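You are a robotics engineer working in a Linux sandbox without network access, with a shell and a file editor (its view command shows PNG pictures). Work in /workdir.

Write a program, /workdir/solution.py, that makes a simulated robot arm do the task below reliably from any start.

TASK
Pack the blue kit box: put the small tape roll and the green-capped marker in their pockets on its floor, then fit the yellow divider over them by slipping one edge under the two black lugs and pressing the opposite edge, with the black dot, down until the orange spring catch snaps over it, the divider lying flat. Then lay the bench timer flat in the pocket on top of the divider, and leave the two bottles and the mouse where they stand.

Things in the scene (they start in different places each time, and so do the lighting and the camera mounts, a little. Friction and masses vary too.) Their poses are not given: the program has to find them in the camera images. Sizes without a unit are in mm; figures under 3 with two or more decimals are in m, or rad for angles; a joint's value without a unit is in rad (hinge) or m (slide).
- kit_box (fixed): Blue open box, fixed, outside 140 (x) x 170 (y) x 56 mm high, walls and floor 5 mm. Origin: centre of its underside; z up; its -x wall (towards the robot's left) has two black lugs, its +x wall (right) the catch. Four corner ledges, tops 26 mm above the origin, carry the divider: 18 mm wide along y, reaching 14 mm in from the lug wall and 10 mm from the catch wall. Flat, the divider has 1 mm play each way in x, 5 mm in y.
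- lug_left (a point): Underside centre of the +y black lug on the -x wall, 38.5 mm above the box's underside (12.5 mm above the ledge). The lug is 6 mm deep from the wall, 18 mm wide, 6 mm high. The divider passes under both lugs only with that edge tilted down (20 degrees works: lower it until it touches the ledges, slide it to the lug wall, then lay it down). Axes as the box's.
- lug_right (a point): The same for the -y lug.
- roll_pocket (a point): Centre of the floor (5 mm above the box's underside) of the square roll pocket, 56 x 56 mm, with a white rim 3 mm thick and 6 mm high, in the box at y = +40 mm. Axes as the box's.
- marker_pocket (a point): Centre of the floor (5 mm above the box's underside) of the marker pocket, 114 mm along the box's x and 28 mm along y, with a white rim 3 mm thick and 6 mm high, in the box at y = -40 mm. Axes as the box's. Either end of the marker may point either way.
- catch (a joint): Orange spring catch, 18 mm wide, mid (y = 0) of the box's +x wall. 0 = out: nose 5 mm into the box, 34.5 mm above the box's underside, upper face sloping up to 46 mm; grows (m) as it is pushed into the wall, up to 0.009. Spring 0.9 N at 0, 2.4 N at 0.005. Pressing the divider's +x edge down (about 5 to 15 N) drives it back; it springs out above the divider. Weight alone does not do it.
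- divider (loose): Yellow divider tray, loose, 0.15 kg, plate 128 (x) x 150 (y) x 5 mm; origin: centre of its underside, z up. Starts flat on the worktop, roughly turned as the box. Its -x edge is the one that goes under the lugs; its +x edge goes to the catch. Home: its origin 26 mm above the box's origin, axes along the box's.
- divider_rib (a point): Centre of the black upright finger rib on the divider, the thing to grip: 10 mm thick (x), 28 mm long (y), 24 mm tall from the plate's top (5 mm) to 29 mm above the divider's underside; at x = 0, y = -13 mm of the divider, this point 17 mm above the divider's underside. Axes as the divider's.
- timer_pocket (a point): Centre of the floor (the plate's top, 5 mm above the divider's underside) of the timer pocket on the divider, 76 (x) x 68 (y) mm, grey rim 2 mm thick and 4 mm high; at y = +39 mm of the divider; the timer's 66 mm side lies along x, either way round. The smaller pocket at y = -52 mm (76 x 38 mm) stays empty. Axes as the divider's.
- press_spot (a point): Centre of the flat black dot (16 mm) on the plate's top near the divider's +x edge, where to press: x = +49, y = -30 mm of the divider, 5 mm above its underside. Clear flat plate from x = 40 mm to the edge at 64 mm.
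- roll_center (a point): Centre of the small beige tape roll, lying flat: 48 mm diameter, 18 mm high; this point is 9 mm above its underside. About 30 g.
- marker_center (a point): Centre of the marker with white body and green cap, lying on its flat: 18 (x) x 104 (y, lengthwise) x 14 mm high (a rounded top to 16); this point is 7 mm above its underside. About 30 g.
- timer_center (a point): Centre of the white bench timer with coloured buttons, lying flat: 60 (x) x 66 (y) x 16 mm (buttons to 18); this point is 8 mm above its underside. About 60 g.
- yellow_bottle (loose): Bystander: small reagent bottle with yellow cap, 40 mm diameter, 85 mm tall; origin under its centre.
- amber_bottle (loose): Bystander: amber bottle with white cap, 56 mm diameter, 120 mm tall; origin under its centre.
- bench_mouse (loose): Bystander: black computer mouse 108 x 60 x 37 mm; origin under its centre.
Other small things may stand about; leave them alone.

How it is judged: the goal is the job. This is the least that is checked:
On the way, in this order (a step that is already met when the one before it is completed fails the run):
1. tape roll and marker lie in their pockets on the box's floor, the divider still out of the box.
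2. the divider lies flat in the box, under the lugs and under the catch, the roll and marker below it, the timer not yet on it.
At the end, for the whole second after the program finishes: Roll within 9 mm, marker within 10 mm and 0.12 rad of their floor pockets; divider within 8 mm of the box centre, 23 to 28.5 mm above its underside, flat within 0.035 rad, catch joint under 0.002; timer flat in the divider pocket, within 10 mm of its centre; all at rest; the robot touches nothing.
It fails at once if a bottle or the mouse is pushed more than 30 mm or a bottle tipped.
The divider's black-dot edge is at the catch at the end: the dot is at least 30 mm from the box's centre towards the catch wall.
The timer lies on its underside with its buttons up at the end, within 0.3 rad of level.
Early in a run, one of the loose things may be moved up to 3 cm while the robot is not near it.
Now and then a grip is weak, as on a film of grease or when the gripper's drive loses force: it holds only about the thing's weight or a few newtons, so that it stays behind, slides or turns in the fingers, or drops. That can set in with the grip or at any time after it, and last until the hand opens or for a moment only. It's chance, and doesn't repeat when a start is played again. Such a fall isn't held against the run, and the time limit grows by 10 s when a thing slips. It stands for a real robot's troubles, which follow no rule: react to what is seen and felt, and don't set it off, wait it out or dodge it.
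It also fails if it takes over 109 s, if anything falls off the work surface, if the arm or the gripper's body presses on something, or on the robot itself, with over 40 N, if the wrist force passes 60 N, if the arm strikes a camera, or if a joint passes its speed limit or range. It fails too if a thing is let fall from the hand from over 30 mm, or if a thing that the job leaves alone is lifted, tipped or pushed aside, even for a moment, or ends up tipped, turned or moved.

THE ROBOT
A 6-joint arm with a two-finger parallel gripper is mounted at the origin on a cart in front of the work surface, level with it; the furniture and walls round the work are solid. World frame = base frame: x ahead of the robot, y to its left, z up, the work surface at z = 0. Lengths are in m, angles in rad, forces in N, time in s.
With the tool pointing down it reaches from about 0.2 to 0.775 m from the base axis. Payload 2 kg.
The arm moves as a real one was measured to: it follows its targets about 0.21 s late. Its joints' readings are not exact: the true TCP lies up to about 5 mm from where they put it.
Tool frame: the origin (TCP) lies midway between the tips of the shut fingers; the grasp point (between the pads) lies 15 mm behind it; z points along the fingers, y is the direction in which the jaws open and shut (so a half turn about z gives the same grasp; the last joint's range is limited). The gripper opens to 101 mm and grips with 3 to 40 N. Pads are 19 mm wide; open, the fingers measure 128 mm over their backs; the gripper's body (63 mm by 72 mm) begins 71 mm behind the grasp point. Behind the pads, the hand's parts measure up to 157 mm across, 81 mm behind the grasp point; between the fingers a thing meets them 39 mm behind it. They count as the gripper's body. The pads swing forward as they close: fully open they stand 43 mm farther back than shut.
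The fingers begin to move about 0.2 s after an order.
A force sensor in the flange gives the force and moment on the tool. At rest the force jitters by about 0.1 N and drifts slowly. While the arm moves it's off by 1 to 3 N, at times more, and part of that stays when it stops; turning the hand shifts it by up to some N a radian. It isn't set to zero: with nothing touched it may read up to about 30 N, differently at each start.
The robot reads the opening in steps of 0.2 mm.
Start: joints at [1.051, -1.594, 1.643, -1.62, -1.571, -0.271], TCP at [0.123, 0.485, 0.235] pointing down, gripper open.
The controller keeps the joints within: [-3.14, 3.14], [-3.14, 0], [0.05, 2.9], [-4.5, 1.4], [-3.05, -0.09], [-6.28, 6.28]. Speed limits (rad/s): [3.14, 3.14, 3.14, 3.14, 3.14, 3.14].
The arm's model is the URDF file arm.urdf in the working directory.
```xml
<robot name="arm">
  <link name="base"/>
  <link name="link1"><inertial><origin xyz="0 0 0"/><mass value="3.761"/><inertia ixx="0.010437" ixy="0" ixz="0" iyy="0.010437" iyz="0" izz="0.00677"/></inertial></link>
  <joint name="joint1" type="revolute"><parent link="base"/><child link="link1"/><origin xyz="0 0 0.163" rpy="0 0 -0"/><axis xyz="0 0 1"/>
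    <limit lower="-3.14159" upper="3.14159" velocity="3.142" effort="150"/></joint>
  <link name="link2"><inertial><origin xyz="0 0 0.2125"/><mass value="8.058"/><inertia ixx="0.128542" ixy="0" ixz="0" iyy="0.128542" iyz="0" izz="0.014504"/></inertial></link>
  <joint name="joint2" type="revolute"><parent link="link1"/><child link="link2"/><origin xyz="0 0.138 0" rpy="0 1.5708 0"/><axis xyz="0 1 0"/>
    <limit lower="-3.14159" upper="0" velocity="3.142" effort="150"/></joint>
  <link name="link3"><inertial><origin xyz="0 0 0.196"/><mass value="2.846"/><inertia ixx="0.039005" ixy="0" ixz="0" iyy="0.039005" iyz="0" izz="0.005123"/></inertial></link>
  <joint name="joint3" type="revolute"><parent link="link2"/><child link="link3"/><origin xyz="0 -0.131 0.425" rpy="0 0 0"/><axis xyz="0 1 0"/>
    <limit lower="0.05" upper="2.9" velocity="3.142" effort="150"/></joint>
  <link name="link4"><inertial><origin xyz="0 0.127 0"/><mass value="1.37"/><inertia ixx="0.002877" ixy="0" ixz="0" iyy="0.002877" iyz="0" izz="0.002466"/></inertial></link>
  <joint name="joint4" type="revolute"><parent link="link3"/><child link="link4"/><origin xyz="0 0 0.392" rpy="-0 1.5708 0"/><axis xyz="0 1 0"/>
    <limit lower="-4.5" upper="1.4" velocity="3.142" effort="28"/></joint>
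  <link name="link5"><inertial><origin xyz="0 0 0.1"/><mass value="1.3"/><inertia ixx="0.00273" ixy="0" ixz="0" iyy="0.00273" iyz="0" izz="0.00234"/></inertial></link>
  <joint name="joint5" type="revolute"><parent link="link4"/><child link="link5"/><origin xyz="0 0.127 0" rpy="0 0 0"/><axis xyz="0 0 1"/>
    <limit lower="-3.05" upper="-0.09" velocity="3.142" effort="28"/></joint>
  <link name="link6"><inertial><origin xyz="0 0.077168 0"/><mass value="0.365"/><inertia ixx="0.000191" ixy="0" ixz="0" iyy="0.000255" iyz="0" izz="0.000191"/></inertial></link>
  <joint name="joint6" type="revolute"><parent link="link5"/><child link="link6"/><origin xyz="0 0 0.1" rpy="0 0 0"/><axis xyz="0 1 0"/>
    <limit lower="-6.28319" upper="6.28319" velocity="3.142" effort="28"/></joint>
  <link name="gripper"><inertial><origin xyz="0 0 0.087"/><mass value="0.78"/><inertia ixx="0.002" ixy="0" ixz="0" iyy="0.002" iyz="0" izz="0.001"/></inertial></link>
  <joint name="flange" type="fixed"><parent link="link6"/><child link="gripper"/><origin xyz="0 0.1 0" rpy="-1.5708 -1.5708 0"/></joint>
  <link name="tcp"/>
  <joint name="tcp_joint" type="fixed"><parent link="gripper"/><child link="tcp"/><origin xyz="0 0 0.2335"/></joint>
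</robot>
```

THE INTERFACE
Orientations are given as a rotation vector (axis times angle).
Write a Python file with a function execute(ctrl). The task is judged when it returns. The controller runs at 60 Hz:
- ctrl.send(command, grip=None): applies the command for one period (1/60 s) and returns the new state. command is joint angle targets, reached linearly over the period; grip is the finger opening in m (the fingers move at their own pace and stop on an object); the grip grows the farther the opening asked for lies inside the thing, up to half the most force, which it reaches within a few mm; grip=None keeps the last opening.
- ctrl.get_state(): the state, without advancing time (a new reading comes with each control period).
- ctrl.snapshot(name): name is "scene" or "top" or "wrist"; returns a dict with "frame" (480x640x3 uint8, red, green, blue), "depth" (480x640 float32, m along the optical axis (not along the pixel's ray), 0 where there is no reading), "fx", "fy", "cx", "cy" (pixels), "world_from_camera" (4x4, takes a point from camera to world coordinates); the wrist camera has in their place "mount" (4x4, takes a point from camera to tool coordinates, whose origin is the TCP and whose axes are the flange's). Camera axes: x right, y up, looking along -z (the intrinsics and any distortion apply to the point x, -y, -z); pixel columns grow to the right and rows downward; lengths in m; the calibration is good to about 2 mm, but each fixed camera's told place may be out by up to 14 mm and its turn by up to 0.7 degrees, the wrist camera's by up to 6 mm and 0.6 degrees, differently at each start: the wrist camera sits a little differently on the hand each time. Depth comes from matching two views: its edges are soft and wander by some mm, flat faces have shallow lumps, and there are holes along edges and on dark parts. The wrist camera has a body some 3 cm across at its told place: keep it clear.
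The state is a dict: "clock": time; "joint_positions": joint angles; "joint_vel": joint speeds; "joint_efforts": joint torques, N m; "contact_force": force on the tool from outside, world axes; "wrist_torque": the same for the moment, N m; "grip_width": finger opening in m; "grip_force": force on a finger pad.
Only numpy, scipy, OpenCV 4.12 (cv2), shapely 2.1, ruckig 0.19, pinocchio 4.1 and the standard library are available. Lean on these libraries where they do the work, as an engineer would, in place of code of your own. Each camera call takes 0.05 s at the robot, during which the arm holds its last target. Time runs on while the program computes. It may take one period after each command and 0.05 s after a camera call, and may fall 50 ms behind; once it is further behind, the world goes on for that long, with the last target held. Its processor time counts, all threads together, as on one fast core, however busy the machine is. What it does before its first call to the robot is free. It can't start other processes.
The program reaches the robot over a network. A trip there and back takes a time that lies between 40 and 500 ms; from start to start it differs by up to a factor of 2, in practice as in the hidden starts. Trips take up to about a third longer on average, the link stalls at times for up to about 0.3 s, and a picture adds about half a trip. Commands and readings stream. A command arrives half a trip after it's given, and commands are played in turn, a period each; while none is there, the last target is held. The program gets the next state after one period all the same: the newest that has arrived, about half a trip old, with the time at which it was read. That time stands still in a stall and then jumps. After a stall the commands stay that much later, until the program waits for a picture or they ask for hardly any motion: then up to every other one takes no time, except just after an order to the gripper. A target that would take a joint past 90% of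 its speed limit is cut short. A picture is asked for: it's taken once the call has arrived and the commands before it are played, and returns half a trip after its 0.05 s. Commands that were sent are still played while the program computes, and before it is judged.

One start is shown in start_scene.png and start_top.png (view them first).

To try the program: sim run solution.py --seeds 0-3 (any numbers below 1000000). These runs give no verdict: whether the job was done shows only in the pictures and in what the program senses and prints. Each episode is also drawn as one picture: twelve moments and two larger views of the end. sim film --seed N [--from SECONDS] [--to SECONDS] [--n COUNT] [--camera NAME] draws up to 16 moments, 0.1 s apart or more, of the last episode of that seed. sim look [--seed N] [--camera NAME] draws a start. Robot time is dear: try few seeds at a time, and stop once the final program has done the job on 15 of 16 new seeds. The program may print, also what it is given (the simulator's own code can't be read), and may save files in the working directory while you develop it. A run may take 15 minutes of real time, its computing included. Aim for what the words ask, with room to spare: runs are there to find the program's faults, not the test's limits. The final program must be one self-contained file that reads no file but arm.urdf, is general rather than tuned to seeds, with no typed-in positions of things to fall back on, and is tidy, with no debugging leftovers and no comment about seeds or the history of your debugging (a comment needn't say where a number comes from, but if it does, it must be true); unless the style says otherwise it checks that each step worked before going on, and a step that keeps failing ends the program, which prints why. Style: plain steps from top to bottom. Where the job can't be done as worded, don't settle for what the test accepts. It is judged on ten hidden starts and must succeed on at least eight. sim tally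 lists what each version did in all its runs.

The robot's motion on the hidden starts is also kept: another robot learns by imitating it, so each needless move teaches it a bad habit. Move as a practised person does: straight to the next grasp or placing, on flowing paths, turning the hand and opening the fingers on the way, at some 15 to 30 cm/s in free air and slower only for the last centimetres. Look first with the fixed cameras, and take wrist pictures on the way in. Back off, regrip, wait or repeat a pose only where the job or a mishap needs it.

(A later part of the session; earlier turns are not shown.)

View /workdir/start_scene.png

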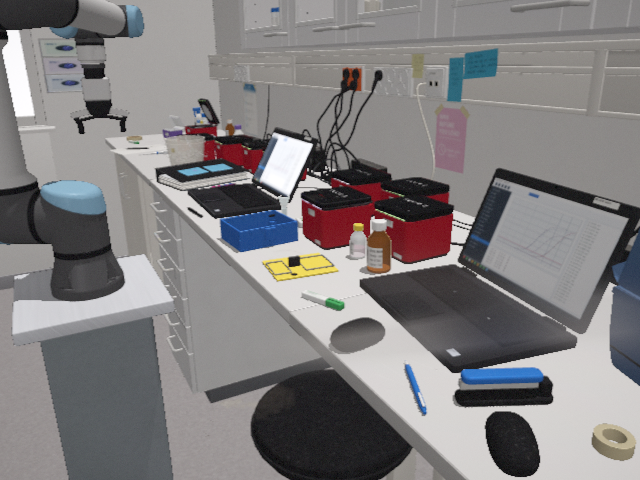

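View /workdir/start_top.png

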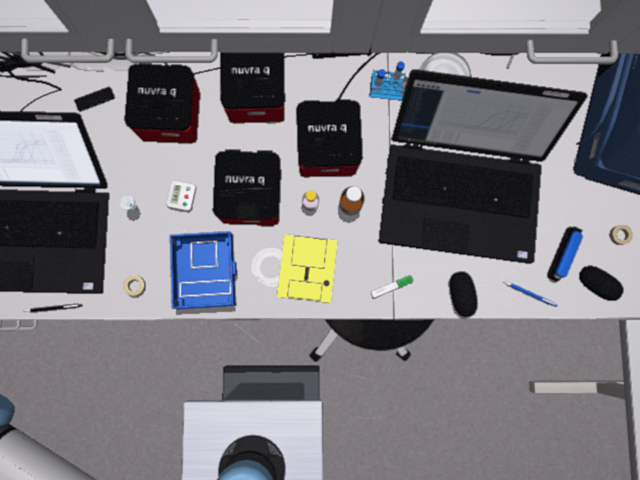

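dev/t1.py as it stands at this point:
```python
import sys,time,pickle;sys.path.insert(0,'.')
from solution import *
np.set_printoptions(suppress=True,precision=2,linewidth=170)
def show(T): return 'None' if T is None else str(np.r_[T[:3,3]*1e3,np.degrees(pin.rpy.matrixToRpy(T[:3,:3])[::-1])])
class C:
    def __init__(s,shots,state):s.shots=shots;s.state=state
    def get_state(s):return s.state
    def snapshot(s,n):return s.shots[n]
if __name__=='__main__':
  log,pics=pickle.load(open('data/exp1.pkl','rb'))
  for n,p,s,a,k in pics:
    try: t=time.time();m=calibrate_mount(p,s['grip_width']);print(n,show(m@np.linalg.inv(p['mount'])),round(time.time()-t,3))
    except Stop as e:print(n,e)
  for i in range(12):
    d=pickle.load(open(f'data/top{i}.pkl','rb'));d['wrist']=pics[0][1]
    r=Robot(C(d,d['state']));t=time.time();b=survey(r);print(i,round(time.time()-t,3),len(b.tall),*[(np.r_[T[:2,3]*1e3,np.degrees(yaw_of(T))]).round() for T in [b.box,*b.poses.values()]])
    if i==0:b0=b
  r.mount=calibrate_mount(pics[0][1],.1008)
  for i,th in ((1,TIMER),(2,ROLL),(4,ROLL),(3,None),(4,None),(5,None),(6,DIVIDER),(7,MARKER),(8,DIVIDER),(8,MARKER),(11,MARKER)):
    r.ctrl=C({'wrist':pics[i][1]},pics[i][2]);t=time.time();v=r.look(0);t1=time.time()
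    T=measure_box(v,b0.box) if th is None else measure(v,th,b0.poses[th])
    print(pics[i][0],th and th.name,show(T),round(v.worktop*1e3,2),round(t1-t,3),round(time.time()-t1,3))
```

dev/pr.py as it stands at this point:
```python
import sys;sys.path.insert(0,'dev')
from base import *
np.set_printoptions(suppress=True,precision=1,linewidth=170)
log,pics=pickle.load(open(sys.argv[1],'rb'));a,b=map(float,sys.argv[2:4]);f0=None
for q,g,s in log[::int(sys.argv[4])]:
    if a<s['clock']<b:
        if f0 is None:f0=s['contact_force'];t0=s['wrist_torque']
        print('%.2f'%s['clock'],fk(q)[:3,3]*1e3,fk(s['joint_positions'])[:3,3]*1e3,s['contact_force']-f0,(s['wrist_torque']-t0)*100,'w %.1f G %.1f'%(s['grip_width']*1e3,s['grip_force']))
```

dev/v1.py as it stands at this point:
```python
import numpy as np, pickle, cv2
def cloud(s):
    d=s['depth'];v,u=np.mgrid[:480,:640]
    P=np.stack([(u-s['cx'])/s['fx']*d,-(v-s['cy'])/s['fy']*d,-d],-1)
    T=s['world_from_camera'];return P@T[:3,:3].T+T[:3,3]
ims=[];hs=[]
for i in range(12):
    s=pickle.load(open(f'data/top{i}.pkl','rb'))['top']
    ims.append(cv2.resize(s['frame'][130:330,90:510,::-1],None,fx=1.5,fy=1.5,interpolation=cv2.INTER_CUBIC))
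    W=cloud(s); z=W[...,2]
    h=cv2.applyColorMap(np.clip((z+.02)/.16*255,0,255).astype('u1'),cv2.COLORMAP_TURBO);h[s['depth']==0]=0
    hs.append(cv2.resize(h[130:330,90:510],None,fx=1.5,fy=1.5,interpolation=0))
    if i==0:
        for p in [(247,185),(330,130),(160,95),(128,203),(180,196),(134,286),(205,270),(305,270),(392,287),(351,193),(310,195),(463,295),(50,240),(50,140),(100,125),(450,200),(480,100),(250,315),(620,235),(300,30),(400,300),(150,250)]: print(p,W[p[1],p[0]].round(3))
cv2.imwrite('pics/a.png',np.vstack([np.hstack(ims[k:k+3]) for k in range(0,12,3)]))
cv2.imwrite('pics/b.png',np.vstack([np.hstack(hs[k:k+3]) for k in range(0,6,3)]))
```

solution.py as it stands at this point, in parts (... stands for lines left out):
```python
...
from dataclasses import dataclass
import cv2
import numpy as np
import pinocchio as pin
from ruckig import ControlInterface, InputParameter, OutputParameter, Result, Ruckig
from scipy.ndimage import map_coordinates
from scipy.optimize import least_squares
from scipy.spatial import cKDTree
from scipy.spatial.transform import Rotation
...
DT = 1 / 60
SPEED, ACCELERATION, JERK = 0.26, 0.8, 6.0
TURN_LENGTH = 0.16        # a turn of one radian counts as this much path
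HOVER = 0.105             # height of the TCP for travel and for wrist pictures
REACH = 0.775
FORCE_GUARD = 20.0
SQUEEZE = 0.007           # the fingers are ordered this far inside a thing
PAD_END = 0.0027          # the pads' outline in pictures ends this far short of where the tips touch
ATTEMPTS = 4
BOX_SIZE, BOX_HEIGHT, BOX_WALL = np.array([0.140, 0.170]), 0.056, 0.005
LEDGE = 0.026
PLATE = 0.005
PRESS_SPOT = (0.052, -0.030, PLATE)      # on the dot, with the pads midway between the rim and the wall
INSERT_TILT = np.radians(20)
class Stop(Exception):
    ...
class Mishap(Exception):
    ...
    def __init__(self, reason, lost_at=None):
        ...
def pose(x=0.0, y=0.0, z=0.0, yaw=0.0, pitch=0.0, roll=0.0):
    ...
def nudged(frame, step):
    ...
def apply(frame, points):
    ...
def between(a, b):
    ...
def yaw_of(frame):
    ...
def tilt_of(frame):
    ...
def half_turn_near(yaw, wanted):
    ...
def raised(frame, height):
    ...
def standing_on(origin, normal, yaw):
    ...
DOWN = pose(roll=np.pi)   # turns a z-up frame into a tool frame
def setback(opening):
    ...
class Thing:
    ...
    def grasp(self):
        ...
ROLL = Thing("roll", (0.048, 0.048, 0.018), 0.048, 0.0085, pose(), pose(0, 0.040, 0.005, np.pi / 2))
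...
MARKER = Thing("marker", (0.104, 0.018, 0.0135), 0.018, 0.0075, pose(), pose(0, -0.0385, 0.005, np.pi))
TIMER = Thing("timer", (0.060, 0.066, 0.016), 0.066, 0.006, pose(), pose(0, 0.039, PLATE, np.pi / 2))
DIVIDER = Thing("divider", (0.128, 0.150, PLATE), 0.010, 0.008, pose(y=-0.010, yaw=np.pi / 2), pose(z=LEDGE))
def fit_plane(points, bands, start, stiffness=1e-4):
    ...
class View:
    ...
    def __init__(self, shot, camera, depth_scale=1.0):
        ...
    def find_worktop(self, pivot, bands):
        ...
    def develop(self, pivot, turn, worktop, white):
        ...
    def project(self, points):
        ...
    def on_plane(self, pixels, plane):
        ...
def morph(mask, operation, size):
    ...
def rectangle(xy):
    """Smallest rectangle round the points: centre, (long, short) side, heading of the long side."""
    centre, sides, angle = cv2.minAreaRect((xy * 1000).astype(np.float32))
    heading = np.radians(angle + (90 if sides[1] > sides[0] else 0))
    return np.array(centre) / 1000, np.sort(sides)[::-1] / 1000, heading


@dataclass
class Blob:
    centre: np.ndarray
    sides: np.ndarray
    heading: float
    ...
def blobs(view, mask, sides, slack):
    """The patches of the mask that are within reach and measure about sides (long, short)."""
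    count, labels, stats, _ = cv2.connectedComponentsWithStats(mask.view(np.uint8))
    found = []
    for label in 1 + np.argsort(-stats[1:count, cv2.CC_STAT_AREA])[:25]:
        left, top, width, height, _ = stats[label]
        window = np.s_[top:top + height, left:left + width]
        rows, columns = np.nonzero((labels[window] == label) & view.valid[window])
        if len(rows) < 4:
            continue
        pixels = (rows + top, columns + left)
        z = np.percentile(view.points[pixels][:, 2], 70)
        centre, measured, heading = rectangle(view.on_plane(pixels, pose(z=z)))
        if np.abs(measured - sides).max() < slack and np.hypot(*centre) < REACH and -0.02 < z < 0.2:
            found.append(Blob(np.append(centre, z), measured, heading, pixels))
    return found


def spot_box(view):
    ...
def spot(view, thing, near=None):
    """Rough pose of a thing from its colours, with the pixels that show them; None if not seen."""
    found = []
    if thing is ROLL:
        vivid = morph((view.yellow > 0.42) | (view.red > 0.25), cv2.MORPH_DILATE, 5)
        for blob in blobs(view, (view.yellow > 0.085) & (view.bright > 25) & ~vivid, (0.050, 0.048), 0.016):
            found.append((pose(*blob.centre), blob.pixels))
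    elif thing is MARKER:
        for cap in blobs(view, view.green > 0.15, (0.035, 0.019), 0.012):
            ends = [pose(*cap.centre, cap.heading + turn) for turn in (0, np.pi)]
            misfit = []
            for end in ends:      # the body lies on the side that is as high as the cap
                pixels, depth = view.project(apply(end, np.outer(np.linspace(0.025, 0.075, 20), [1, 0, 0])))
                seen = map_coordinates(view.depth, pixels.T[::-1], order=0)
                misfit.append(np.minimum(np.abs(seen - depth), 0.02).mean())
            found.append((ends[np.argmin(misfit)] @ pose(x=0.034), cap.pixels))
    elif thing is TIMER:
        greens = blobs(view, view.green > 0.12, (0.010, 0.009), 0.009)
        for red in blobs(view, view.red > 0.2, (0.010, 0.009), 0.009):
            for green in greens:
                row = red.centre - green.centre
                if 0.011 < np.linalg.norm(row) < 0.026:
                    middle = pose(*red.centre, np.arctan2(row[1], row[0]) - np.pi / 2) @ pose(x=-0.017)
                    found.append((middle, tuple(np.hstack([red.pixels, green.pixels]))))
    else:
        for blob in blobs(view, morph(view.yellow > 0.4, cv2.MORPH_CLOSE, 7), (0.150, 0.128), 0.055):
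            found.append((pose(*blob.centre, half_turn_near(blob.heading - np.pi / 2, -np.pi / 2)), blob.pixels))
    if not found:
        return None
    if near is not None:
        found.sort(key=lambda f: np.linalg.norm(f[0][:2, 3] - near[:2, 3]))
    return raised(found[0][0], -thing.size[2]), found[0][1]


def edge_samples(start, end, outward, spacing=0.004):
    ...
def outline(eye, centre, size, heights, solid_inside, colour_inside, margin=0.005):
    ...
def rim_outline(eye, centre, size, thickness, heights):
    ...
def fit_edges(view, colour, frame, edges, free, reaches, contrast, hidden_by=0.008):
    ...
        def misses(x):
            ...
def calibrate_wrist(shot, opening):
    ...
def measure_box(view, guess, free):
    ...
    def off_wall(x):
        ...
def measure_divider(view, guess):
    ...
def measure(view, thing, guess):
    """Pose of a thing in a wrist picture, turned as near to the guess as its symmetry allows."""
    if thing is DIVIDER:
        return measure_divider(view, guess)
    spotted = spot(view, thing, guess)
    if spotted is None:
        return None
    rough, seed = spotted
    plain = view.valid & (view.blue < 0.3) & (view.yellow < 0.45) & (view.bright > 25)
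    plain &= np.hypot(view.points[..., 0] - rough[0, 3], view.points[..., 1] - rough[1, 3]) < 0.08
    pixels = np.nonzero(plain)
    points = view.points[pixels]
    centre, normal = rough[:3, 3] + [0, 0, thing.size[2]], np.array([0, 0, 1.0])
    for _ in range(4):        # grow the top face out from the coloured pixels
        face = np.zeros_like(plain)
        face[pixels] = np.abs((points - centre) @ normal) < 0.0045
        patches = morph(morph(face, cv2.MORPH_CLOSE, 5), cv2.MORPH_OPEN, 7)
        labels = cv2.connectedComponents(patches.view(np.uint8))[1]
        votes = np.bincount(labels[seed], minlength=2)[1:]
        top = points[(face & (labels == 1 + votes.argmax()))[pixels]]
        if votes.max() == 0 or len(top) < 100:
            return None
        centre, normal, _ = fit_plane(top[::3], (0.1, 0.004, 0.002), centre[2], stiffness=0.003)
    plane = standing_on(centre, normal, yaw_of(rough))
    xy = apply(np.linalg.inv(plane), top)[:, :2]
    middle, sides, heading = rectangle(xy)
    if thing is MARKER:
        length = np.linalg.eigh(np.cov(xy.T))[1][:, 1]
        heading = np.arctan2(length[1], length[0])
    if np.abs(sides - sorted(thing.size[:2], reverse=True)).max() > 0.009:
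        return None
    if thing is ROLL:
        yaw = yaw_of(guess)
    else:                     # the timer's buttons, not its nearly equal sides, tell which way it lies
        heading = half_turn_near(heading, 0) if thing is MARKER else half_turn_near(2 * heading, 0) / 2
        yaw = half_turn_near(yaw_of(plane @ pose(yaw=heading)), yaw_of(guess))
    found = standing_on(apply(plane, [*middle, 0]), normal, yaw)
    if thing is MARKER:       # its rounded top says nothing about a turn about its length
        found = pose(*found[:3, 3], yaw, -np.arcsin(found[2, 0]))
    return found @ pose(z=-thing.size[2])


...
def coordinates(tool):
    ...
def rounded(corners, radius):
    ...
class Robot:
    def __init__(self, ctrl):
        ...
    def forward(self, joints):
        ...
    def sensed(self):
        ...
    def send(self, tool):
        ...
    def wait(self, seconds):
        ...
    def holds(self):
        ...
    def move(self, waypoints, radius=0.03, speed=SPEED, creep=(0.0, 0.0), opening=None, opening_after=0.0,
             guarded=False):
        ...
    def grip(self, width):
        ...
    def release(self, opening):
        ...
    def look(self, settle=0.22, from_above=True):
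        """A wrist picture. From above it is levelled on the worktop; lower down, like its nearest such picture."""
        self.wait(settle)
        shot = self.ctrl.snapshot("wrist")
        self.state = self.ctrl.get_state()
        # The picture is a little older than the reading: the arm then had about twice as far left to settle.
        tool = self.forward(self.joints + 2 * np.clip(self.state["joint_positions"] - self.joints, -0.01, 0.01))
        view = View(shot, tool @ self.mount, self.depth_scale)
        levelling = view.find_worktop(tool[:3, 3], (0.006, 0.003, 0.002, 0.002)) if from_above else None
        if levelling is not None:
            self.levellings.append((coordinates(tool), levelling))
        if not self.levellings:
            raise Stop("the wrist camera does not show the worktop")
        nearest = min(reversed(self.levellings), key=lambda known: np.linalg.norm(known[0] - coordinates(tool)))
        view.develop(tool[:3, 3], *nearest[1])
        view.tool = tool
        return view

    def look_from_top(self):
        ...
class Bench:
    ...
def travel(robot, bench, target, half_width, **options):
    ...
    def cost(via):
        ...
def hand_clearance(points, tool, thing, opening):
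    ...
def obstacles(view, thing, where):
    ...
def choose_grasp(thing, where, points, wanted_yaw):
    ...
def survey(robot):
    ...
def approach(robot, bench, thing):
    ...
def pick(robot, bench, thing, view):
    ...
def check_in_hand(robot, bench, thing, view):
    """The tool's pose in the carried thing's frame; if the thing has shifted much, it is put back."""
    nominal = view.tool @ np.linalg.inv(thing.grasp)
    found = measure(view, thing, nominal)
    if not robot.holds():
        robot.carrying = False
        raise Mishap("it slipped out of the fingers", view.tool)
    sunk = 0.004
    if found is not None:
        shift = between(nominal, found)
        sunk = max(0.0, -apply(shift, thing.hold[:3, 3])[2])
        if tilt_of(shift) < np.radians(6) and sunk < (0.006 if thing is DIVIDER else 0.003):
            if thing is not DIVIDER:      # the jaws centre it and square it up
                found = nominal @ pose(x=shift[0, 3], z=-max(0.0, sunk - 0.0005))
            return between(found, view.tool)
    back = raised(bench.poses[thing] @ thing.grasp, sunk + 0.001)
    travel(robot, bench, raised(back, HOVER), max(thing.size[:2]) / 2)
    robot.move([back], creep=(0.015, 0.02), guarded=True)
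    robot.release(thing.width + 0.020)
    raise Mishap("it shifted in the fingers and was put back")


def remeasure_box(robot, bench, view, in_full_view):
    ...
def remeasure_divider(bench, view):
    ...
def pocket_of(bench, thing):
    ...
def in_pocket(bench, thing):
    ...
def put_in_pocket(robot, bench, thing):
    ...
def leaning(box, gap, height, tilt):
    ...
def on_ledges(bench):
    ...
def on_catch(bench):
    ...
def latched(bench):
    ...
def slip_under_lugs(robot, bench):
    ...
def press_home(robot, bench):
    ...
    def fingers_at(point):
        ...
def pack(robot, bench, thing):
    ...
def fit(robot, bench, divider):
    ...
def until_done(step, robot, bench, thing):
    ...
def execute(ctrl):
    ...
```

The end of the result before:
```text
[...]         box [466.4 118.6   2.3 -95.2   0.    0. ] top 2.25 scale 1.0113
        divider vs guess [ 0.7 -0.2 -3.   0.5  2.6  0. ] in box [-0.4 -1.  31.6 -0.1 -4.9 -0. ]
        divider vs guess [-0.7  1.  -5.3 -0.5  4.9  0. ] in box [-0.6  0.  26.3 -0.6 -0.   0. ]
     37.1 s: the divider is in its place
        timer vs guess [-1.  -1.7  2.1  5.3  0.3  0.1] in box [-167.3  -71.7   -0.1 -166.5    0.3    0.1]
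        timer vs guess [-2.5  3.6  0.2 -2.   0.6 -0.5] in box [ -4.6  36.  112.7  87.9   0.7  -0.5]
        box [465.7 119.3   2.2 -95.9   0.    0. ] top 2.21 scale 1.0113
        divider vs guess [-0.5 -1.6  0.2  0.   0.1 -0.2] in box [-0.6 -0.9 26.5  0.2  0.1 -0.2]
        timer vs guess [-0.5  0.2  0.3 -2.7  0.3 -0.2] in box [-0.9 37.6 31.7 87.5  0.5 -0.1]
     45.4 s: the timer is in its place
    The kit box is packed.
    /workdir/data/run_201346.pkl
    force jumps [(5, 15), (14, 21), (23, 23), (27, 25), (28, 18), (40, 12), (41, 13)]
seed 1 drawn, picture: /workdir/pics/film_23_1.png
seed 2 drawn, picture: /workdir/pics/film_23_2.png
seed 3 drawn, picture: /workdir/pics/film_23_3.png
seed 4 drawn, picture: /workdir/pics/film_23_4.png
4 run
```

```bash
cd /workdir; cat > dev/t6.py <<'E'
from t1 import *
import solution as S
rect=S.rectangle;ims=[]
for f,sc,idx in (('26141',1.003,(12,13)),('201346',1.0113,(-3,-2,-1)),('81162',1.0115,(-2,))):
    log,pics=pickle.load(open(f'data/run_{f}.pkl','rb'))
    r=Robot(C({'top':pics[0][1],'wrist':pics[1][1]},pics[0][2]));b=survey(r);r.depth_scale=sc
    for i in idx:
        p=pics[i];r.ctrl=C({'wrist':p[1]},p[2]);r.joints=log[p[4]-1][0];v=r.look(0,i!=-1)
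        g=v.tool@np.linalg.inv(TIMER.grasp)
        last=[]
        def r2(xy):o=rect(xy);last.append(o);return o
        S.rectangle=r2
        mo=S.morph;mm=[]
        def m2(*a):o=mo(*a);mm.append(o);return o
        S.morph=m2
        T=measure(v,TIMER,g);print(f,i,show(None if T is None else between(g,T)),last[-1][1]*1e3,len(mm),[(b.centre*1e3,b.sides*1e3) for b in blobs(v,v.red>.2,(.01,.009),.02)])
        S.morph=mo
        im=v.rgb.astype('u1')[...,::-1].copy()
        if mm:cv2.drawContours(im,cv2.findContours(mm[-1].view('u1'),cv2.RETR_LIST,1)[0],-1,(255,0,255))
        ims.append(im)
cv2.imwrite('pics/a.png',np.vstack([np.hstack(ims[:3]),np.hstack(ims[3:])]))
E
python3 dev/t6.py
```

View /workdir/pics/a.png

```text
26141 12 [   9.26  -10.71 -109.93    1.55    0.5     0.  ] [66.73 61.87] 8 [(array([399.25, 273.28,  21.16]), array([10.32, 10.32]))]
26141 13 None [78.49 61.6 ] 8 [(array([ 483.58, -116.76,  133.38]), array([11.76, 10.66])), (array([ 605.64, -205.61,   12.43]), array([19.9,  3.3])), (array([ 476.28, -178.62,   47.78]), array([5.  , 3.29]))]
201346 -3 [  17.27   -1.42 -110.72    5.45    0.33    0.05] [67.24 62.46] 8 [(array([411.48, 277.84,  20.68]), array([10.85, 10.42]))]
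201346 -2 [-2.48  3.63  0.25 -1.96  0.63 -0.53] [74.33 61.8 ] 8 [(array([489.28, 118.24, 133.12]), array([12.06, 10.63])), (array([519.65,  86.31,  33.86]), array([28.28, 10.46])), (array([500.57,  63.31,  34.1 ]), array([28.58, 10.21])), (array([509.94, 137.39,  33.99]), array([11.67,  5.59])), (array([541.07, 171.17,  36.53]), array([10.73,  2.1 ])), (array([516.26,  99.36,  34.01]), array([5.04, 2.53])), (array([508.21,  93.87,  34.26]), array([2.31, 2.23])), (array([514.74,  91.79,  33.69]), array([2.19, 1.14])), (array([512.71,  72.86,  34.  ]), array([1.81, 0.96])), (array([391.58,  94.38,  33.46]), array([3.14, 1.47])), (array([518.54,  97.56,  34.01]), array([2.2 , 0.56])), (array([515.71, 109.32,  34.25]), array([2.01, 0.93])), (array([392.64,  99.98,  34.7 ]), array([2.09, 0.66])), (array([517.99, 112.68,  33.74]), array([1.13, 0.55])), (array([513.01,  86.99,  34.28]), array([1.12, 0.57])), (array([504.23,  81.86,  32.72]), array([1.29, 0.51])), (array([511.14, 142.89,  39.64]), array([0.59, 0.54])), (array([487.66,  84.08, 131.05]), array([0.48, 0.38])), (array([513.01, 100.16,  33.72]), array([1.19, 0.39])), (array([517.06, 108.11,  34.04]), array([0.79, 0.78])), (array([518.26, 116.09,  33.97]), array([1.57, 0.39])), (array([513.21, 111.76,  34.34]), array([1.18, 0.4 ])), (array([507.44, 129.9 ,  34.28]), array([0.6 , 0.56]))]
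201346 -1 [-2.99  0.26 -0.69 -2.73  0.29 -0.11] [66.99 62.58] 8 [(array([490.71, 118.01,  51.93]), array([11.68, 10.69])), (array([504.39,  58.93,  34.61]), array([26.1 ,  9.28])), (array([456.29, 103.61,  42.31]), array([27.24, 10.29])), (array([478.81,  79.37,  51.08]), array([7.67, 3.03])), (array([507.14,  70.31,  36.09]), array([7.08, 2.62])), (array([541.7 , 172.47,  35.74]), array([5.14, 3.12])), (array([454.64, 100.6 ,  33.79]), array([6.68, 4.36])), (array([449.38, 110.62,  33.96]), array([6.24, 2.41])), (array([463.59,  87.34,  41.34]), array([6.68, 1.34])), (array([496.12,  80.52,  37.57]), array([7.28, 0.4 ])), (array([536.69, 173.74,  34.99]), array([2.91, 1.88])), (array([476.71, 126.12,  71.74]), array([2.62, 0.44])), (array([451.02, 128.91,  38.35]), array([3.56, 1.22])), (array([458.84, 114.95,  39.77]), array([5.29, 1.71])), (array([483.78,  77.82,  47.02]), array([4.59, 0.61])), (array([452.21, 107.65,  33.39]), array([3.99, 1.28])), (array([512.11,  70.22,  33.92]), array([2.08, 0.86])), (array([486.89,  87.67,  68.34]), array([1.05, 0.85])), (array([508.6 ,  69.96,  33.5 ]), array([1.4 , 0.87])), (array([509.22,  68.67,  34.14]), array([1.83, 0.78])), (array([506.05,  53.84,  33.63]), array([0.89, 0.79])), (array([509.19,  74.31,  35.17]), array([1.33, 0.51])), (array([517.73, 165.63,  39.61]), array([1.51, 0.39])), (array([456.25, 107.04,  33.42]), array([1.3, 0.7]))]
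81162 -2 [ 0.41 -0.1   0.38  1.68  0.63 -0.3 ] [66.7  62.15] 8 [(array([ 480.26, -118.86,  133.26]), array([11.56, 10.87])), (array([ 387.09, -146.22,   35.09]), array([20.66,  5.39])), (array([ 402.59, -174.55,   40.57]), array([11.23,  3.2 ])), (array([ 472.1 , -176.86,   56.44]), array([5.29, 2.3 ])), (array([ 596.75, -213.7 ,   15.93]), array([11.06,  1.73])), (array([406.08, -64.6 ,  39.57]), array([10.12,  3.5 ])), (array([394.69, -75.97,  45.25]), array([5.55, 3.94])), (array([ 384.39, -164.59,   34.96]), array([7.85, 4.27])), (array([ 391.83, -165.79,   40.26]), array([5.66, 4.52])), (array([406.97, -73.33,  54.82]), array([6.68, 2.38])), (array([414.17, -70.78,  59.78]), array([4.06, 2.22])), (array([ 395.43, -169.63,   39.98]), array([2.5 , 1.49])), (array([ 419.53, -172.57,   54.  ]), array([3.9 , 1.77])), (array([ 596.42, -231.8 ,   50.44]), array([3.01, 0.  ])), (array([384.07, -77.18,  37.25]), array([1.25, 0.77])), (array([410.64, -66.6 ,  41.3 ]), array([0.75, 0.59]))]
```

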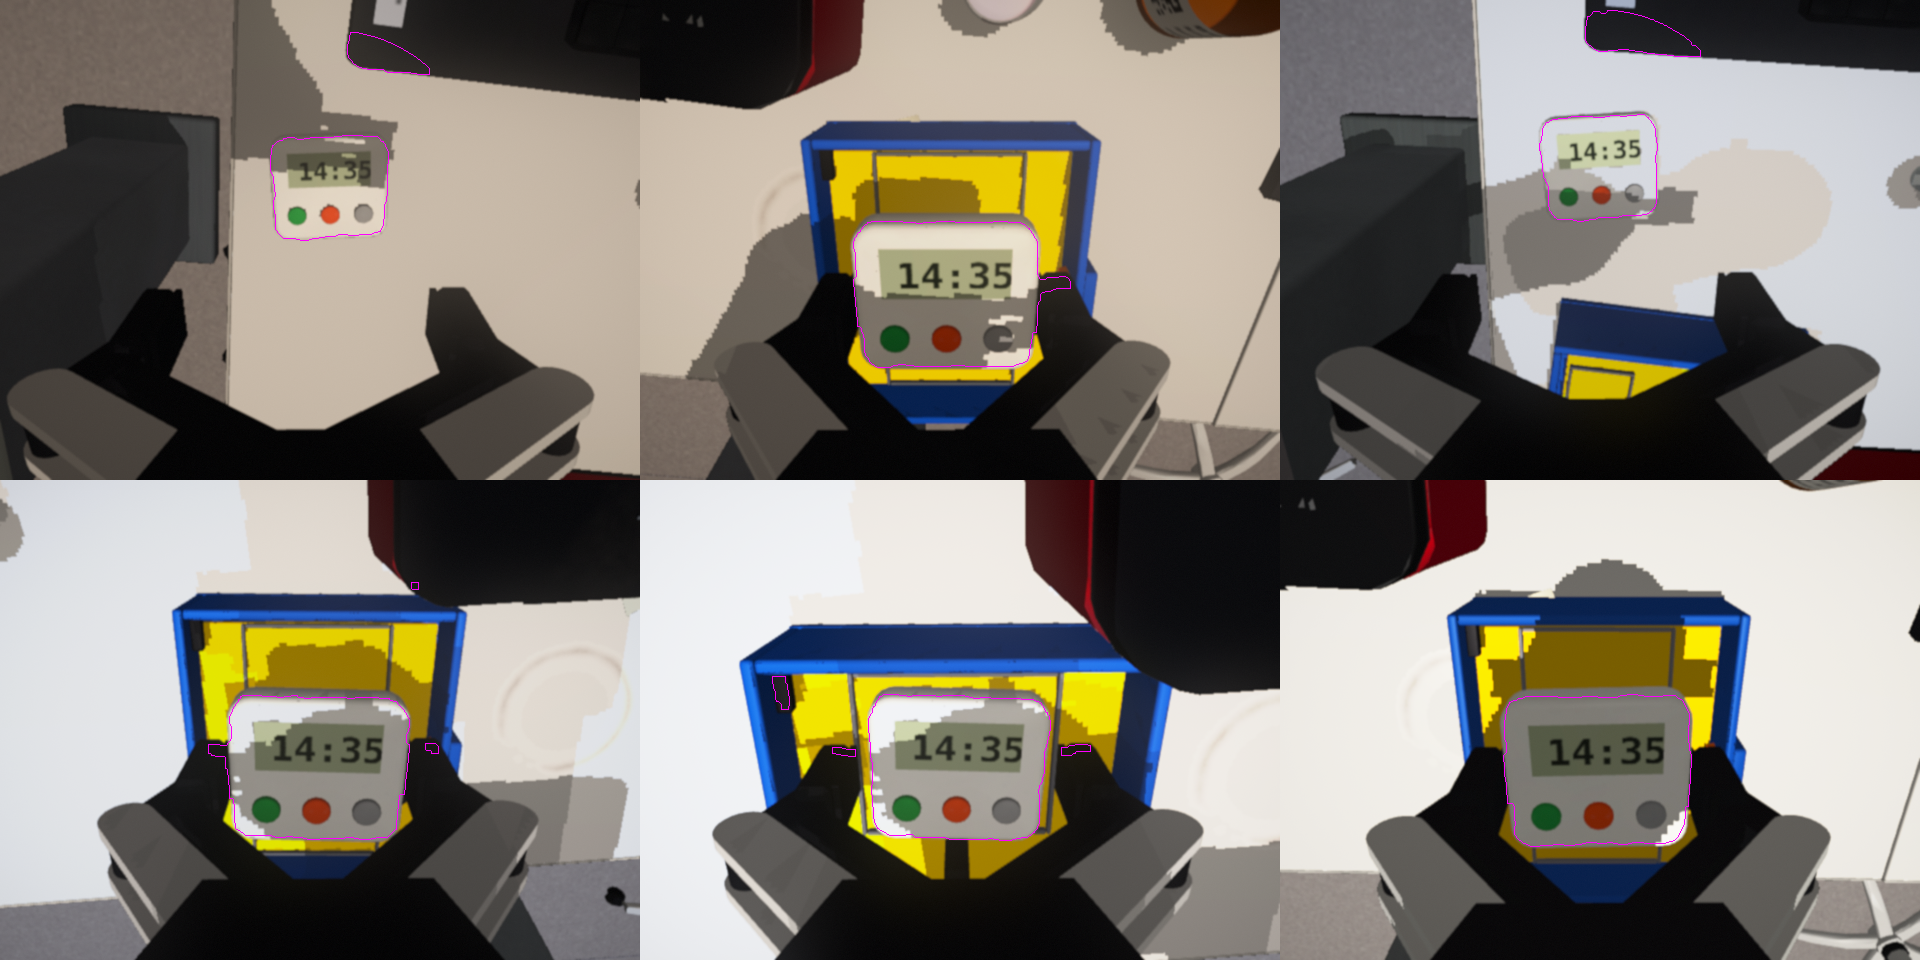

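```bash
cd /workdir; python3 - <<'E'
exec(open('dev/ed.py').read())
rep("        view.tool = tool\n",'''        view.tool, view.opening = tool, self.state["grip_width"]
''')
rep('''    pixels = np.nonzero(plain)
    points = view.points[pixels]
    centre, normal = rough''','''    x, y, z = apply(np.linalg.inv(view.tool), view.points[plain]).T
    plain[plain] = (np.abs(x) > 0.018) | (np.abs(y) < view.opening / 2) | (z > 0.004 - setback(view.opening))
    pixels = np.nonzero(plain)
    points = view.points[pixels]
    centre, normal = rough''')
rep('''    plain &= np.hypot(view.points[..., 0] - rough[0, 3], view.points[..., 1] - rough[1, 3]) < 0.08
''','''    plain &= np.hypot(view.points[..., 0] - rough[0, 3], view.points[..., 1] - rough[1, 3]) < 0.08
''')
cut('''    plane = standing_on(centre, normal, yaw_of(rough))''','''    if thing is MARKER:       # its rounded''','''    yaw = yaw_of(guess) if thing is ROLL else yaw_of(rough)      # the timer's comes from its row of buttons
    if thing is MARKER:
        length = np.linalg.eigh(np.cov(top[:, :2].T))[1][:, 1]
        yaw = np.arctan2(length[1], length[0])
    plane = standing_on(centre, normal, half_turn_near(yaw, yaw_of(guess)))
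    low, high = np.percentile(apply(np.linalg.inv(plane), top)[:, :2], [0.5, 99.5], axis=0)
    if np.abs(high - low - thing.size[:2]).max() > 0.009:
        return None
    found = plane @ pose(*(low + high) / 2)
''')
rep("found = pose(*found[:3, 3], yaw, -np","found = pose(*found[:3, 3], yaw_of(found), -np")
rep("blobs(view, view.red > 0.2, ","blobs(view, view.red > np.maximum(0.2, view.yellow), ")
rep('''            found.append(Blob(np.append(centre, z), measured, heading, pixels))''','''            found.append(Blob(np.append(centre, z), heading, pixels))''')
rep("    sides: np.ndarray\n","")
rep('''        rows, columns = np.nonzero((labels[window] == label) & view.valid[window])
        if len(rows) < 4:
            continue
        pixels = (rows + top, columns + left)
        z = np.percentile(view.points[pixels][:, 2], 70)
        centre, measured, heading = rectangle(view.on_plane(pixels, pose(z=z)))
''','''        rows, columns = np.nonzero(labels[window] == label)
        pixels = (rows + top, columns + left)
        heights = view.points[pixels][view.valid[pixels], 2]
        if len(heights) < 3:
            continue
        z = np.percentile(heights, 70)
        xy = view.on_plane(pixels, pose(z=z))
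        _, measured, heading = rectangle(xy)
        centre = xy.mean(0)
''')
rep('''                row = red.centre - green.centre
                if 0.011 < np.linalg.norm(row) < 0.026:''','''                level = pose(z=red.centre[2])
                row = red.centre[:2] - view.on_plane(green.pixels, level).mean(0)
                if 0.011 < np.linalg.norm(row) < 0.026 and abs(red.centre[2] - green.centre[2]) < 0.015:''')
rep('''            if thing is not DIVIDER:      # the jaws centre it and square it up
                found = nominal @ pose(x=shift[0, 3], z=-max(0.0, sunk - 0.0005))''','''            if thing is not DIVIDER:      # the jaws centre it, and its small top face gives a poor tilt
                found = nominal @ pose(shift[0, 3], 0.0, -max(0.0, sunk - 0.0005), yaw_of(shift))''')
save()
E
cat > dev/t7.py <<'E'
from t1 import *
import glob
for f,sc in (('89028',1.0034),('26141',1.003),('201346',1.0113),('81162',1.0115),('6642',1.0056)):
    log,pics=pickle.load(open(f'data/run_{f}.pkl','rb'))
    r=Robot(C({'top':pics[0][1],'wrist':pics[1][1]},pics[0][2]));b=survey(r);r.depth_scale=sc;print(f)
    for i,p in enumerate(pics[2:16]):
        r.ctrl=C({'wrist':p[1]},p[2]);r.joints=log[p[4]-1][0];v=r.look(0,r.forward(r.joints)[2,3]>.09)
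        for th in(ROLL,MARKER,TIMER):
            g=v.tool@np.linalg.inv(th.grasp);sp=spot(v,th,g)
            if sp is None or np.linalg.norm(sp[0][:2,3]-g[:2,3])>.04:continue
            T=measure(v,th,g);print('  ',i,th.name,'w %.1f'%(v.opening*1e3),show(None if T is None else between(g,T)))
E
python3 dev/t7.py; python3 dev/t1.py 2>&1 | tail -1; python3 dev/pr.py data/run_6642.pkl 13.9 15.6 4;python3 dev/pr.py data/run_201346.pkl 23.2 25 4
```

```text
89028
   0 roll w 68.0 [   7.46   10.86 -101.83   -0.      0.21    0.3 ]
   1 roll w 46.6 [ 0.83  0.06 -0.4  -0.   -0.03 -0.02]
   2 roll w 57.0 [ 1.06  0.21 -0.79  0.   -0.08  0.12]
   3 marker w 37.9 [ 21.3   -6.82 -96.6   -0.06   1.38  -0.  ]
   4 marker w 17.4 [ 2.63  0.21 -0.39 -0.12  1.85 -0.01]
   5 marker w 27.0 [ 1.37  0.33 -2.42  0.12  1.41 -0.  ]
   10 timer w 85.9 [  14.95   10.53 -109.54   -0.18    0.33    0.13]
   11 timer w 65.3 [ 0.05 -0.07  0.44 -0.17  0.62 -0.41]
   12 timer w 75.0 [-0.56  0.2  -0.28  0.24  0.5  -0.05]
26141
   0 roll w 68.0 [  20.19  -11.78 -101.59    0.     -0.04    0.1 ]
   1 roll w 45.8 [ 0.69  0.05 -1.06  0.   -0.01  0.06]
   2 roll w 57.0 [ 0.1   0.64 -1.12  0.   -0.21  0.01]
   3 marker w 37.9 [  8.73 -13.43 -96.74   0.37   1.37  -0.  ]
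   4 marker w 17.4 [ 1.55 -0.02 -0.41  0.13  1.27 -0.  ]
   5 marker w 27.0 [ 0.38  0.18 -1.15 -0.03  1.41 -0.  ]
   10 timer w 85.9 [  10.25  -10.76 -109.94    1.72    0.5     0.  ]
   11 timer w 65.3 [ 1.69 -0.16 -0.06 -0.21  0.73 -0.34]
   12 timer w 85.9 [  13.54    1.48 -110.8    -1.36    0.46    0.14]
   13 timer w 65.3 [ 1.95 -0.14 -0.51 -0.2   0.73 -0.23]
201346
   0 roll w 68.0 [  20.46   -3.26 -101.58    0.     -0.42   -0.08]
   1 roll w 45.9 [ 2.01 -0.11 -1.06 -0.   -0.44 -0.52]
   2 roll w 57.0 [ 1.    0.06 -0.84  0.   -0.21  0.13]
   3 marker w 37.9 [  2.31  -5.84 -96.87   0.75   1.36  -0.  ]
   4 marker w 17.4 [ 1.81  0.28 -0.38  0.07  1.79 -0.01]
   5 marker w 27.0 [ 0.63  0.17 -1.1   0.12  1.32 -0.  ]
   11 timer w 85.9 [  17.25   -1.17 -110.72    2.8     0.33    0.03]
   12 timer w 65.4 [-1.42 -0.07  0.25 -2.23  0.61 -0.5 ]
   13 timer w 75.0 [-2.06  0.17 -0.68 -2.04  0.31 -0.16]
81162
   0 roll w 68.0 [  16.49   -0.27 -102.52    0.     -0.36   -0.21]
   1 roll w 45.9 [ 0.97 -0.09 -0.68  0.   -0.21 -0.23]
   2 roll w 57.0 [ 0.59  0.35 -0.79  0.   -0.12 -0.03]
   3 marker w 37.9 [  9.99  -0.02 -97.09   0.72   1.51  -0.  ]
   4 marker w 17.4 [ 2.1   0.04 -0.19  0.02  1.48 -0.  ]
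   5 marker w 27.0 [ 0.55  0.18 -0.92 -0.15  1.49 -0.01]
   10 timer w 85.9 [  14.4    -1.32 -109.89   -1.28    0.34    0.03]
   11 timer w 65.4 [ 1.24 -0.06  0.37  0.95  0.67 -0.3 ]
   12 timer w 75.0 [ 0.6   0.17 -0.62  1.36  0.11 -0.11]
6642
   0 roll w 68.0 [  18.27    2.96 -101.65    0.     -0.11   -0.06]
   1 roll w 45.9 [ 0.91 -0.01 -0.78  0.   -0.6  -0.27]
   2 roll w 57.0 [ 0.31 -0.2  -0.82 -0.   -0.35  0.04]
   3 marker w 37.9 [ 13.02   2.74 -96.72   5.91   1.39  -0.  ]
   4 marker w 37.9 [ 14.14   0.62 -97.21   0.48   1.58  -0.  ]
   5 marker w 17.4 [ 0.83 -0.14 -0.31 -0.08  1.81 -0.01]
   6 marker w 27.0 [-0.08 -0.25 -1.04  0.05  1.45 -0.  ]
   11 timer w 85.9 [  20.55    2.61 -110.21    3.19    0.37    0.1 ]
   12 timer w 65.3 [ 0.24 -0.1   0.17 -0.68  0.59 -0.36]
   13 timer w 75.0 [-0.41 -0.09 -0.41 -0.75 -0.13  0.08]
NameError: name 'calibrate_mount' is not defined. Did you mean: 'calibrate_wrist'?
13.95 [ 417.5 -339.3    8.6] [ 417.5 -339.4   14.4] [0. 0. 0.] [0. 0. 0.] w 37.9 G 0.0
14.02 [ 417.5 -339.3    8.6] [ 417.5 -339.3   11.9] [-0.2 -0.8 -0.1] [ 0.3 -0.2  0.1] w 37.9 G 0.0
14.08 [ 417.5 -339.3    8.6] [ 417.5 -339.3   10.4] [ 0.2 -0.1  0.1] [-0.5 -2.1  0.6] w 37.9 G 0.0
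14.15 [ 417.5 -339.3    8.6] [ 417.5 -339.3    9.6] [ 0.5 -0.1  0.3] [-1.9 -1.   0.9] w 37.6 G 0.0
14.21 [ 417.5 -339.3    8.6] [ 417.5 -339.3    9.2] [ 0.2 -0.3  0.1] [-0.6 -0.3  1.3] w 30.9 G 0.0
14.28 [ 417.5 -339.3    8.6] [ 417.5 -339.3    8.9] [ 0.3 -0.3 -0.1] [-0.6 -0.6 -0.2] w 22.4 G 0.0
14.34 [ 417.5 -339.3    8.6] [ 417.6 -339.5    9. ] [-0.4  1.4  5.3] [40.6 24.4 -0.2] w 17.4 G 18.1
14.41 [ 417.5 -339.3    9.2] [ 417.6 -339.5    9. ] [-0.4  1.   6.1] [41.8 32.7 -0.2] w 17.4 G 18.0
14.48 [ 417.5 -339.3   12. ] [ 417.6 -339.5    9. ] [-1.   1.5  6.5] [49.5 38.3 -0.8] w 17.4 G 18.1
14.53 [ 417.5 -339.3   18.2] [ 417.6 -339.5    8.9] [ 0.2 -0.2  0. ] [-5.7 -3.6  0.1] w 17.8 G 13.5
14.62 [ 417.5 -339.3   28. ] [ 417.5 -339.3    8.7] [0.3 0.2 0.6] [-3.7 -3.6  1.4] w 18.4 G 1.5
14.68 [ 417.5 -339.3   41.3] [ 417.5 -339.3    8.8] [ 0.3  0.2 -0.3] [ 0.6 -1.7 -0. ] w 18.4 G 1.2
14.74 [ 417.5 -339.3   57.4] [ 417.4 -339.2    9.6] [ 0.3  0.1 -0.2] [-0.4 -1.1  1.3] w 18.4 G 1.1
14.82 [ 417.5 -338.3   74.6] [ 417.4 -339.2   12.6] [-0.1 -0.4 -1.2] [-1.1 -0.7 -0.2] w 18.4 G 0.9
14.88 [ 417.5 -332.6   90.9] [ 417.4 -339.2   17.8] [ 0.  -0.  -1.6] [-0.9 -0.4 -0.3] w 16.5 G 0.0
14.94 [ 417.4 -320.6  102.9] [ 417.4 -339.2   24.7] [-0.2 -1.  -1.5] [-1.1  1.4 -0.1] w 10.9 G 0.0
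15.02 [ 417.4 -305.6  108.7] [ 417.6 -339.4   37. ] [-0.4 -0.9 -1.1] [-1.3  1.3 -0.7] w 11.0 G 0.0
15.08 [ 417.4 -292.2  110.3] [ 417.7 -339.2   50.5] [-0.6 -0.6 -0.6] [-7.6  0.4 -0.1] w 11.0 G 0.0
15.15 [ 417.3 -282.1  111. ] [ 417.9 -337.4   65.4] [ 0.2 -0.7 -0. ] [-14.5   1.    1.3] w 11.0 G 0.0
15.22 [ 417.3 -275.6  111.4] [ 418.  -332.2   79.7] [ 0.8 -0.6 -0.6] [-17.1   1.    0.6] w 11.0 G 0.0
15.28 [ 417.3 -272.4  111.6] [ 418.1 -323.3   91.4] [-0.4 -0.4  1.5] [-8.5  0.4  0.2] w 11.0 G 0.0
15.35 [ 417.3 -271.7  111.7] [ 418.1 -312.1   99.6] [-0.4 -0.3  0.9] [-0.2  0.4 -0.2] w 11.0 G 0.0
15.42 [ 417.3 -271.7  111.7] [ 418.  -300.8  104.7] [ 0.6 -0.5  0.6] [ 8.   0.6 -0.4] w 11.0 G 0.0
15.48 [ 417.4 -272.6  112. ] [ 417.9 -291.   107.8] [-0.2 -0.5  0.8] [11.1  0.8  0.3] w 11.0 G 0.0
15.55 [ 417.6 -276.1  112.9] [ 417.7 -283.4  109.6] [0.2 0.1 0.2] [12.1  0.2 -0.6] w 11.0 G 0.0
23.25 [ 451.3 -121.5    9.7] [ 451.2 -121.5   14.2] [0. 0. 0.] [0. 0. 0.] w 29.9 G 0.0
23.31 [ 451.3 -121.5    9.7] [ 451.3 -121.5   12.4] [ 0.1  0.1 -0.4] [1.3 1.6 1.6] w 29.9 G 0.0
23.38 [ 451.3 -121.5    9.7] [ 451.2 -121.5   11.1] [ 0.1 -0.5 -0.5] [ 0.5 -1.3 -0.2] w 29.9 G 0.0
23.44 [ 451.3 -121.5    9.7] [ 451.3 -121.5   10.5] [ 0.3 -0.2 -0.3] [0.4 0.2 0.4] w 25.0 G 0.0
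23.52 [ 451.3 -121.5    9.7] [ 451.3 -121.5   10.1] [ 0.5 -0.2 -0.1] [ 1.1 -1.8  0.3] w 15.5 G 0.0
23.58 [ 451.3 -121.5    9.7] [ 451.4 -121.5   10. ] [-0.1  0.1  4.2] [10.1 14.8  2.3] w 9.3 G 18.1
23.65 [ 451.3 -121.5   10.3] [ 451.4 -121.5   10. ] [-2.1  1.3  7. ] [49.7 72.8  2.7] w 9.3 G 18.6
23.70 [ 451.3 -121.5   13.1] [ 451.4 -121.5   10. ] [-2.2  1.7  7.8] [53.5 82.1  1.9] w 9.3 G 18.7
23.78 [ 451.3 -121.5   19.3] [ 451.4 -121.5   10. ] [0.1 0.3 1.6] [10.7  2.7  3.6] w 9.3 G 17.9
23.85 [ 451.3 -121.5   29.1] [ 451.4 -121.5    9.9] [ 0.7 -0.2  1.4] [  5.3 -10.1   4. ] w 9.4 G 14.1
23.91 [ 451.3 -121.5   42.4] [ 451.4 -121.5    9.9] [ 0.9 -0.2  0. ] [ -2.3 -17.2   1.1] w 9.4 G 13.4
23.98 [ 451.3 -121.5   58.5] [ 451.2 -121.4   10.1] [ 0.3 -0.4 -2. ] [-3.1 -3.2 -0.2] w 9.4 G 13.0
24.05 [ 450.9 -120.4   75.7] [ 451.1 -121.4   12. ] [ 0.7  0.1 -2.1] [-5.7 -1.6  0.6] w 9.4 G 12.1
24.11 [ 449.2 -114.8   91.8] [ 451.1 -121.4   15.2] [ 0.7 -0.  -2.6] [-4.  -0.4  0.5] w 9.4 G 11.1
24.18 [ 445.6 -103.5  104.1] [ 451.1 -121.4   21.5] [ 0.7  0.6 -2.5] [ 4.9 -1.5  1.1] w 9.3 G 11.4
24.24 [440.9 -88.7 110.7] [ 451.2 -121.4   30.7] [ 0.5  0.5 -3. ] [ 6.3 -1.3  0.1] w 8.8 G 11.1
24.32 [435.9 -72.8 113.2] [ 451.5 -121.6   44.6] [ 0.5 -0.3 -1.3] [-3.  -1.8  0.1] w 3.0 G 0.0
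24.38 [431.2 -57.6 115.1] [ 451.4 -120.7   58.9] [ 0.3 -0.8 -1. ] [-10.7  -5.1   0.7] w 3.0 G 0.0
24.44 [428.4 -44.6 116.3] [ 450.8 -118.    71.9] [ 0.9 -1.4 -1.3] [-16.6  -5.2  -0.1] w 3.0 G 0.0
24.52 [427.1 -34.7 116.8] [ 448.6 -110.4   87.1] [ 0.4 -1.1 -0.6] [-13.1  -6.1  -0.3] w 3.0 G 0.0
24.57 [426.6 -28.3 117.1] [ 445.9 -101.4   96.3] [-0.1 -0.1 -0.8] [-6.2 -6.  -1. ] w 3.0 G 0.0
24.64 [426.5 -25.2 117.1] [441.9 -88.7 103.8] [-0.1 -0.5 -0. ] [ 1.9 -3.7 -2.9] w 3.0 G 0.0
24.72 [426.5 -24.4 117.2] [437.3 -73.3 109.3] [0.7 0.4 0.4] [16.3 -2.1 -4.1] w 3.0 G 0.0
24.78 [426.5 -24.5 117.2] [433.7 -60.1 112.4] [ 0.6  0.  -0.2] [26.  -3.5 -4.8] w 3.0 G 0.0
24.84 [426.7 -25.4 117.3] [431.4 -49.9 114.3] [ 0.2  0.2 -0.2] [30.3 -1.6 -5.3] w 3.0 G 0.0
24.92 [427.6 -28.7 117.9] [429.3 -39.6 115.6] [-0.1  0.5 -1.2] [37.8 -3.8 -6.8] w 3.0 G 0.0
24.98 [429.3 -35.3 119. ] [428.1 -33.2 116.3] [ 0.4 -0.2 -0.7] [36.8 -3.9 -6.9] w 3.0 G 0.0
```

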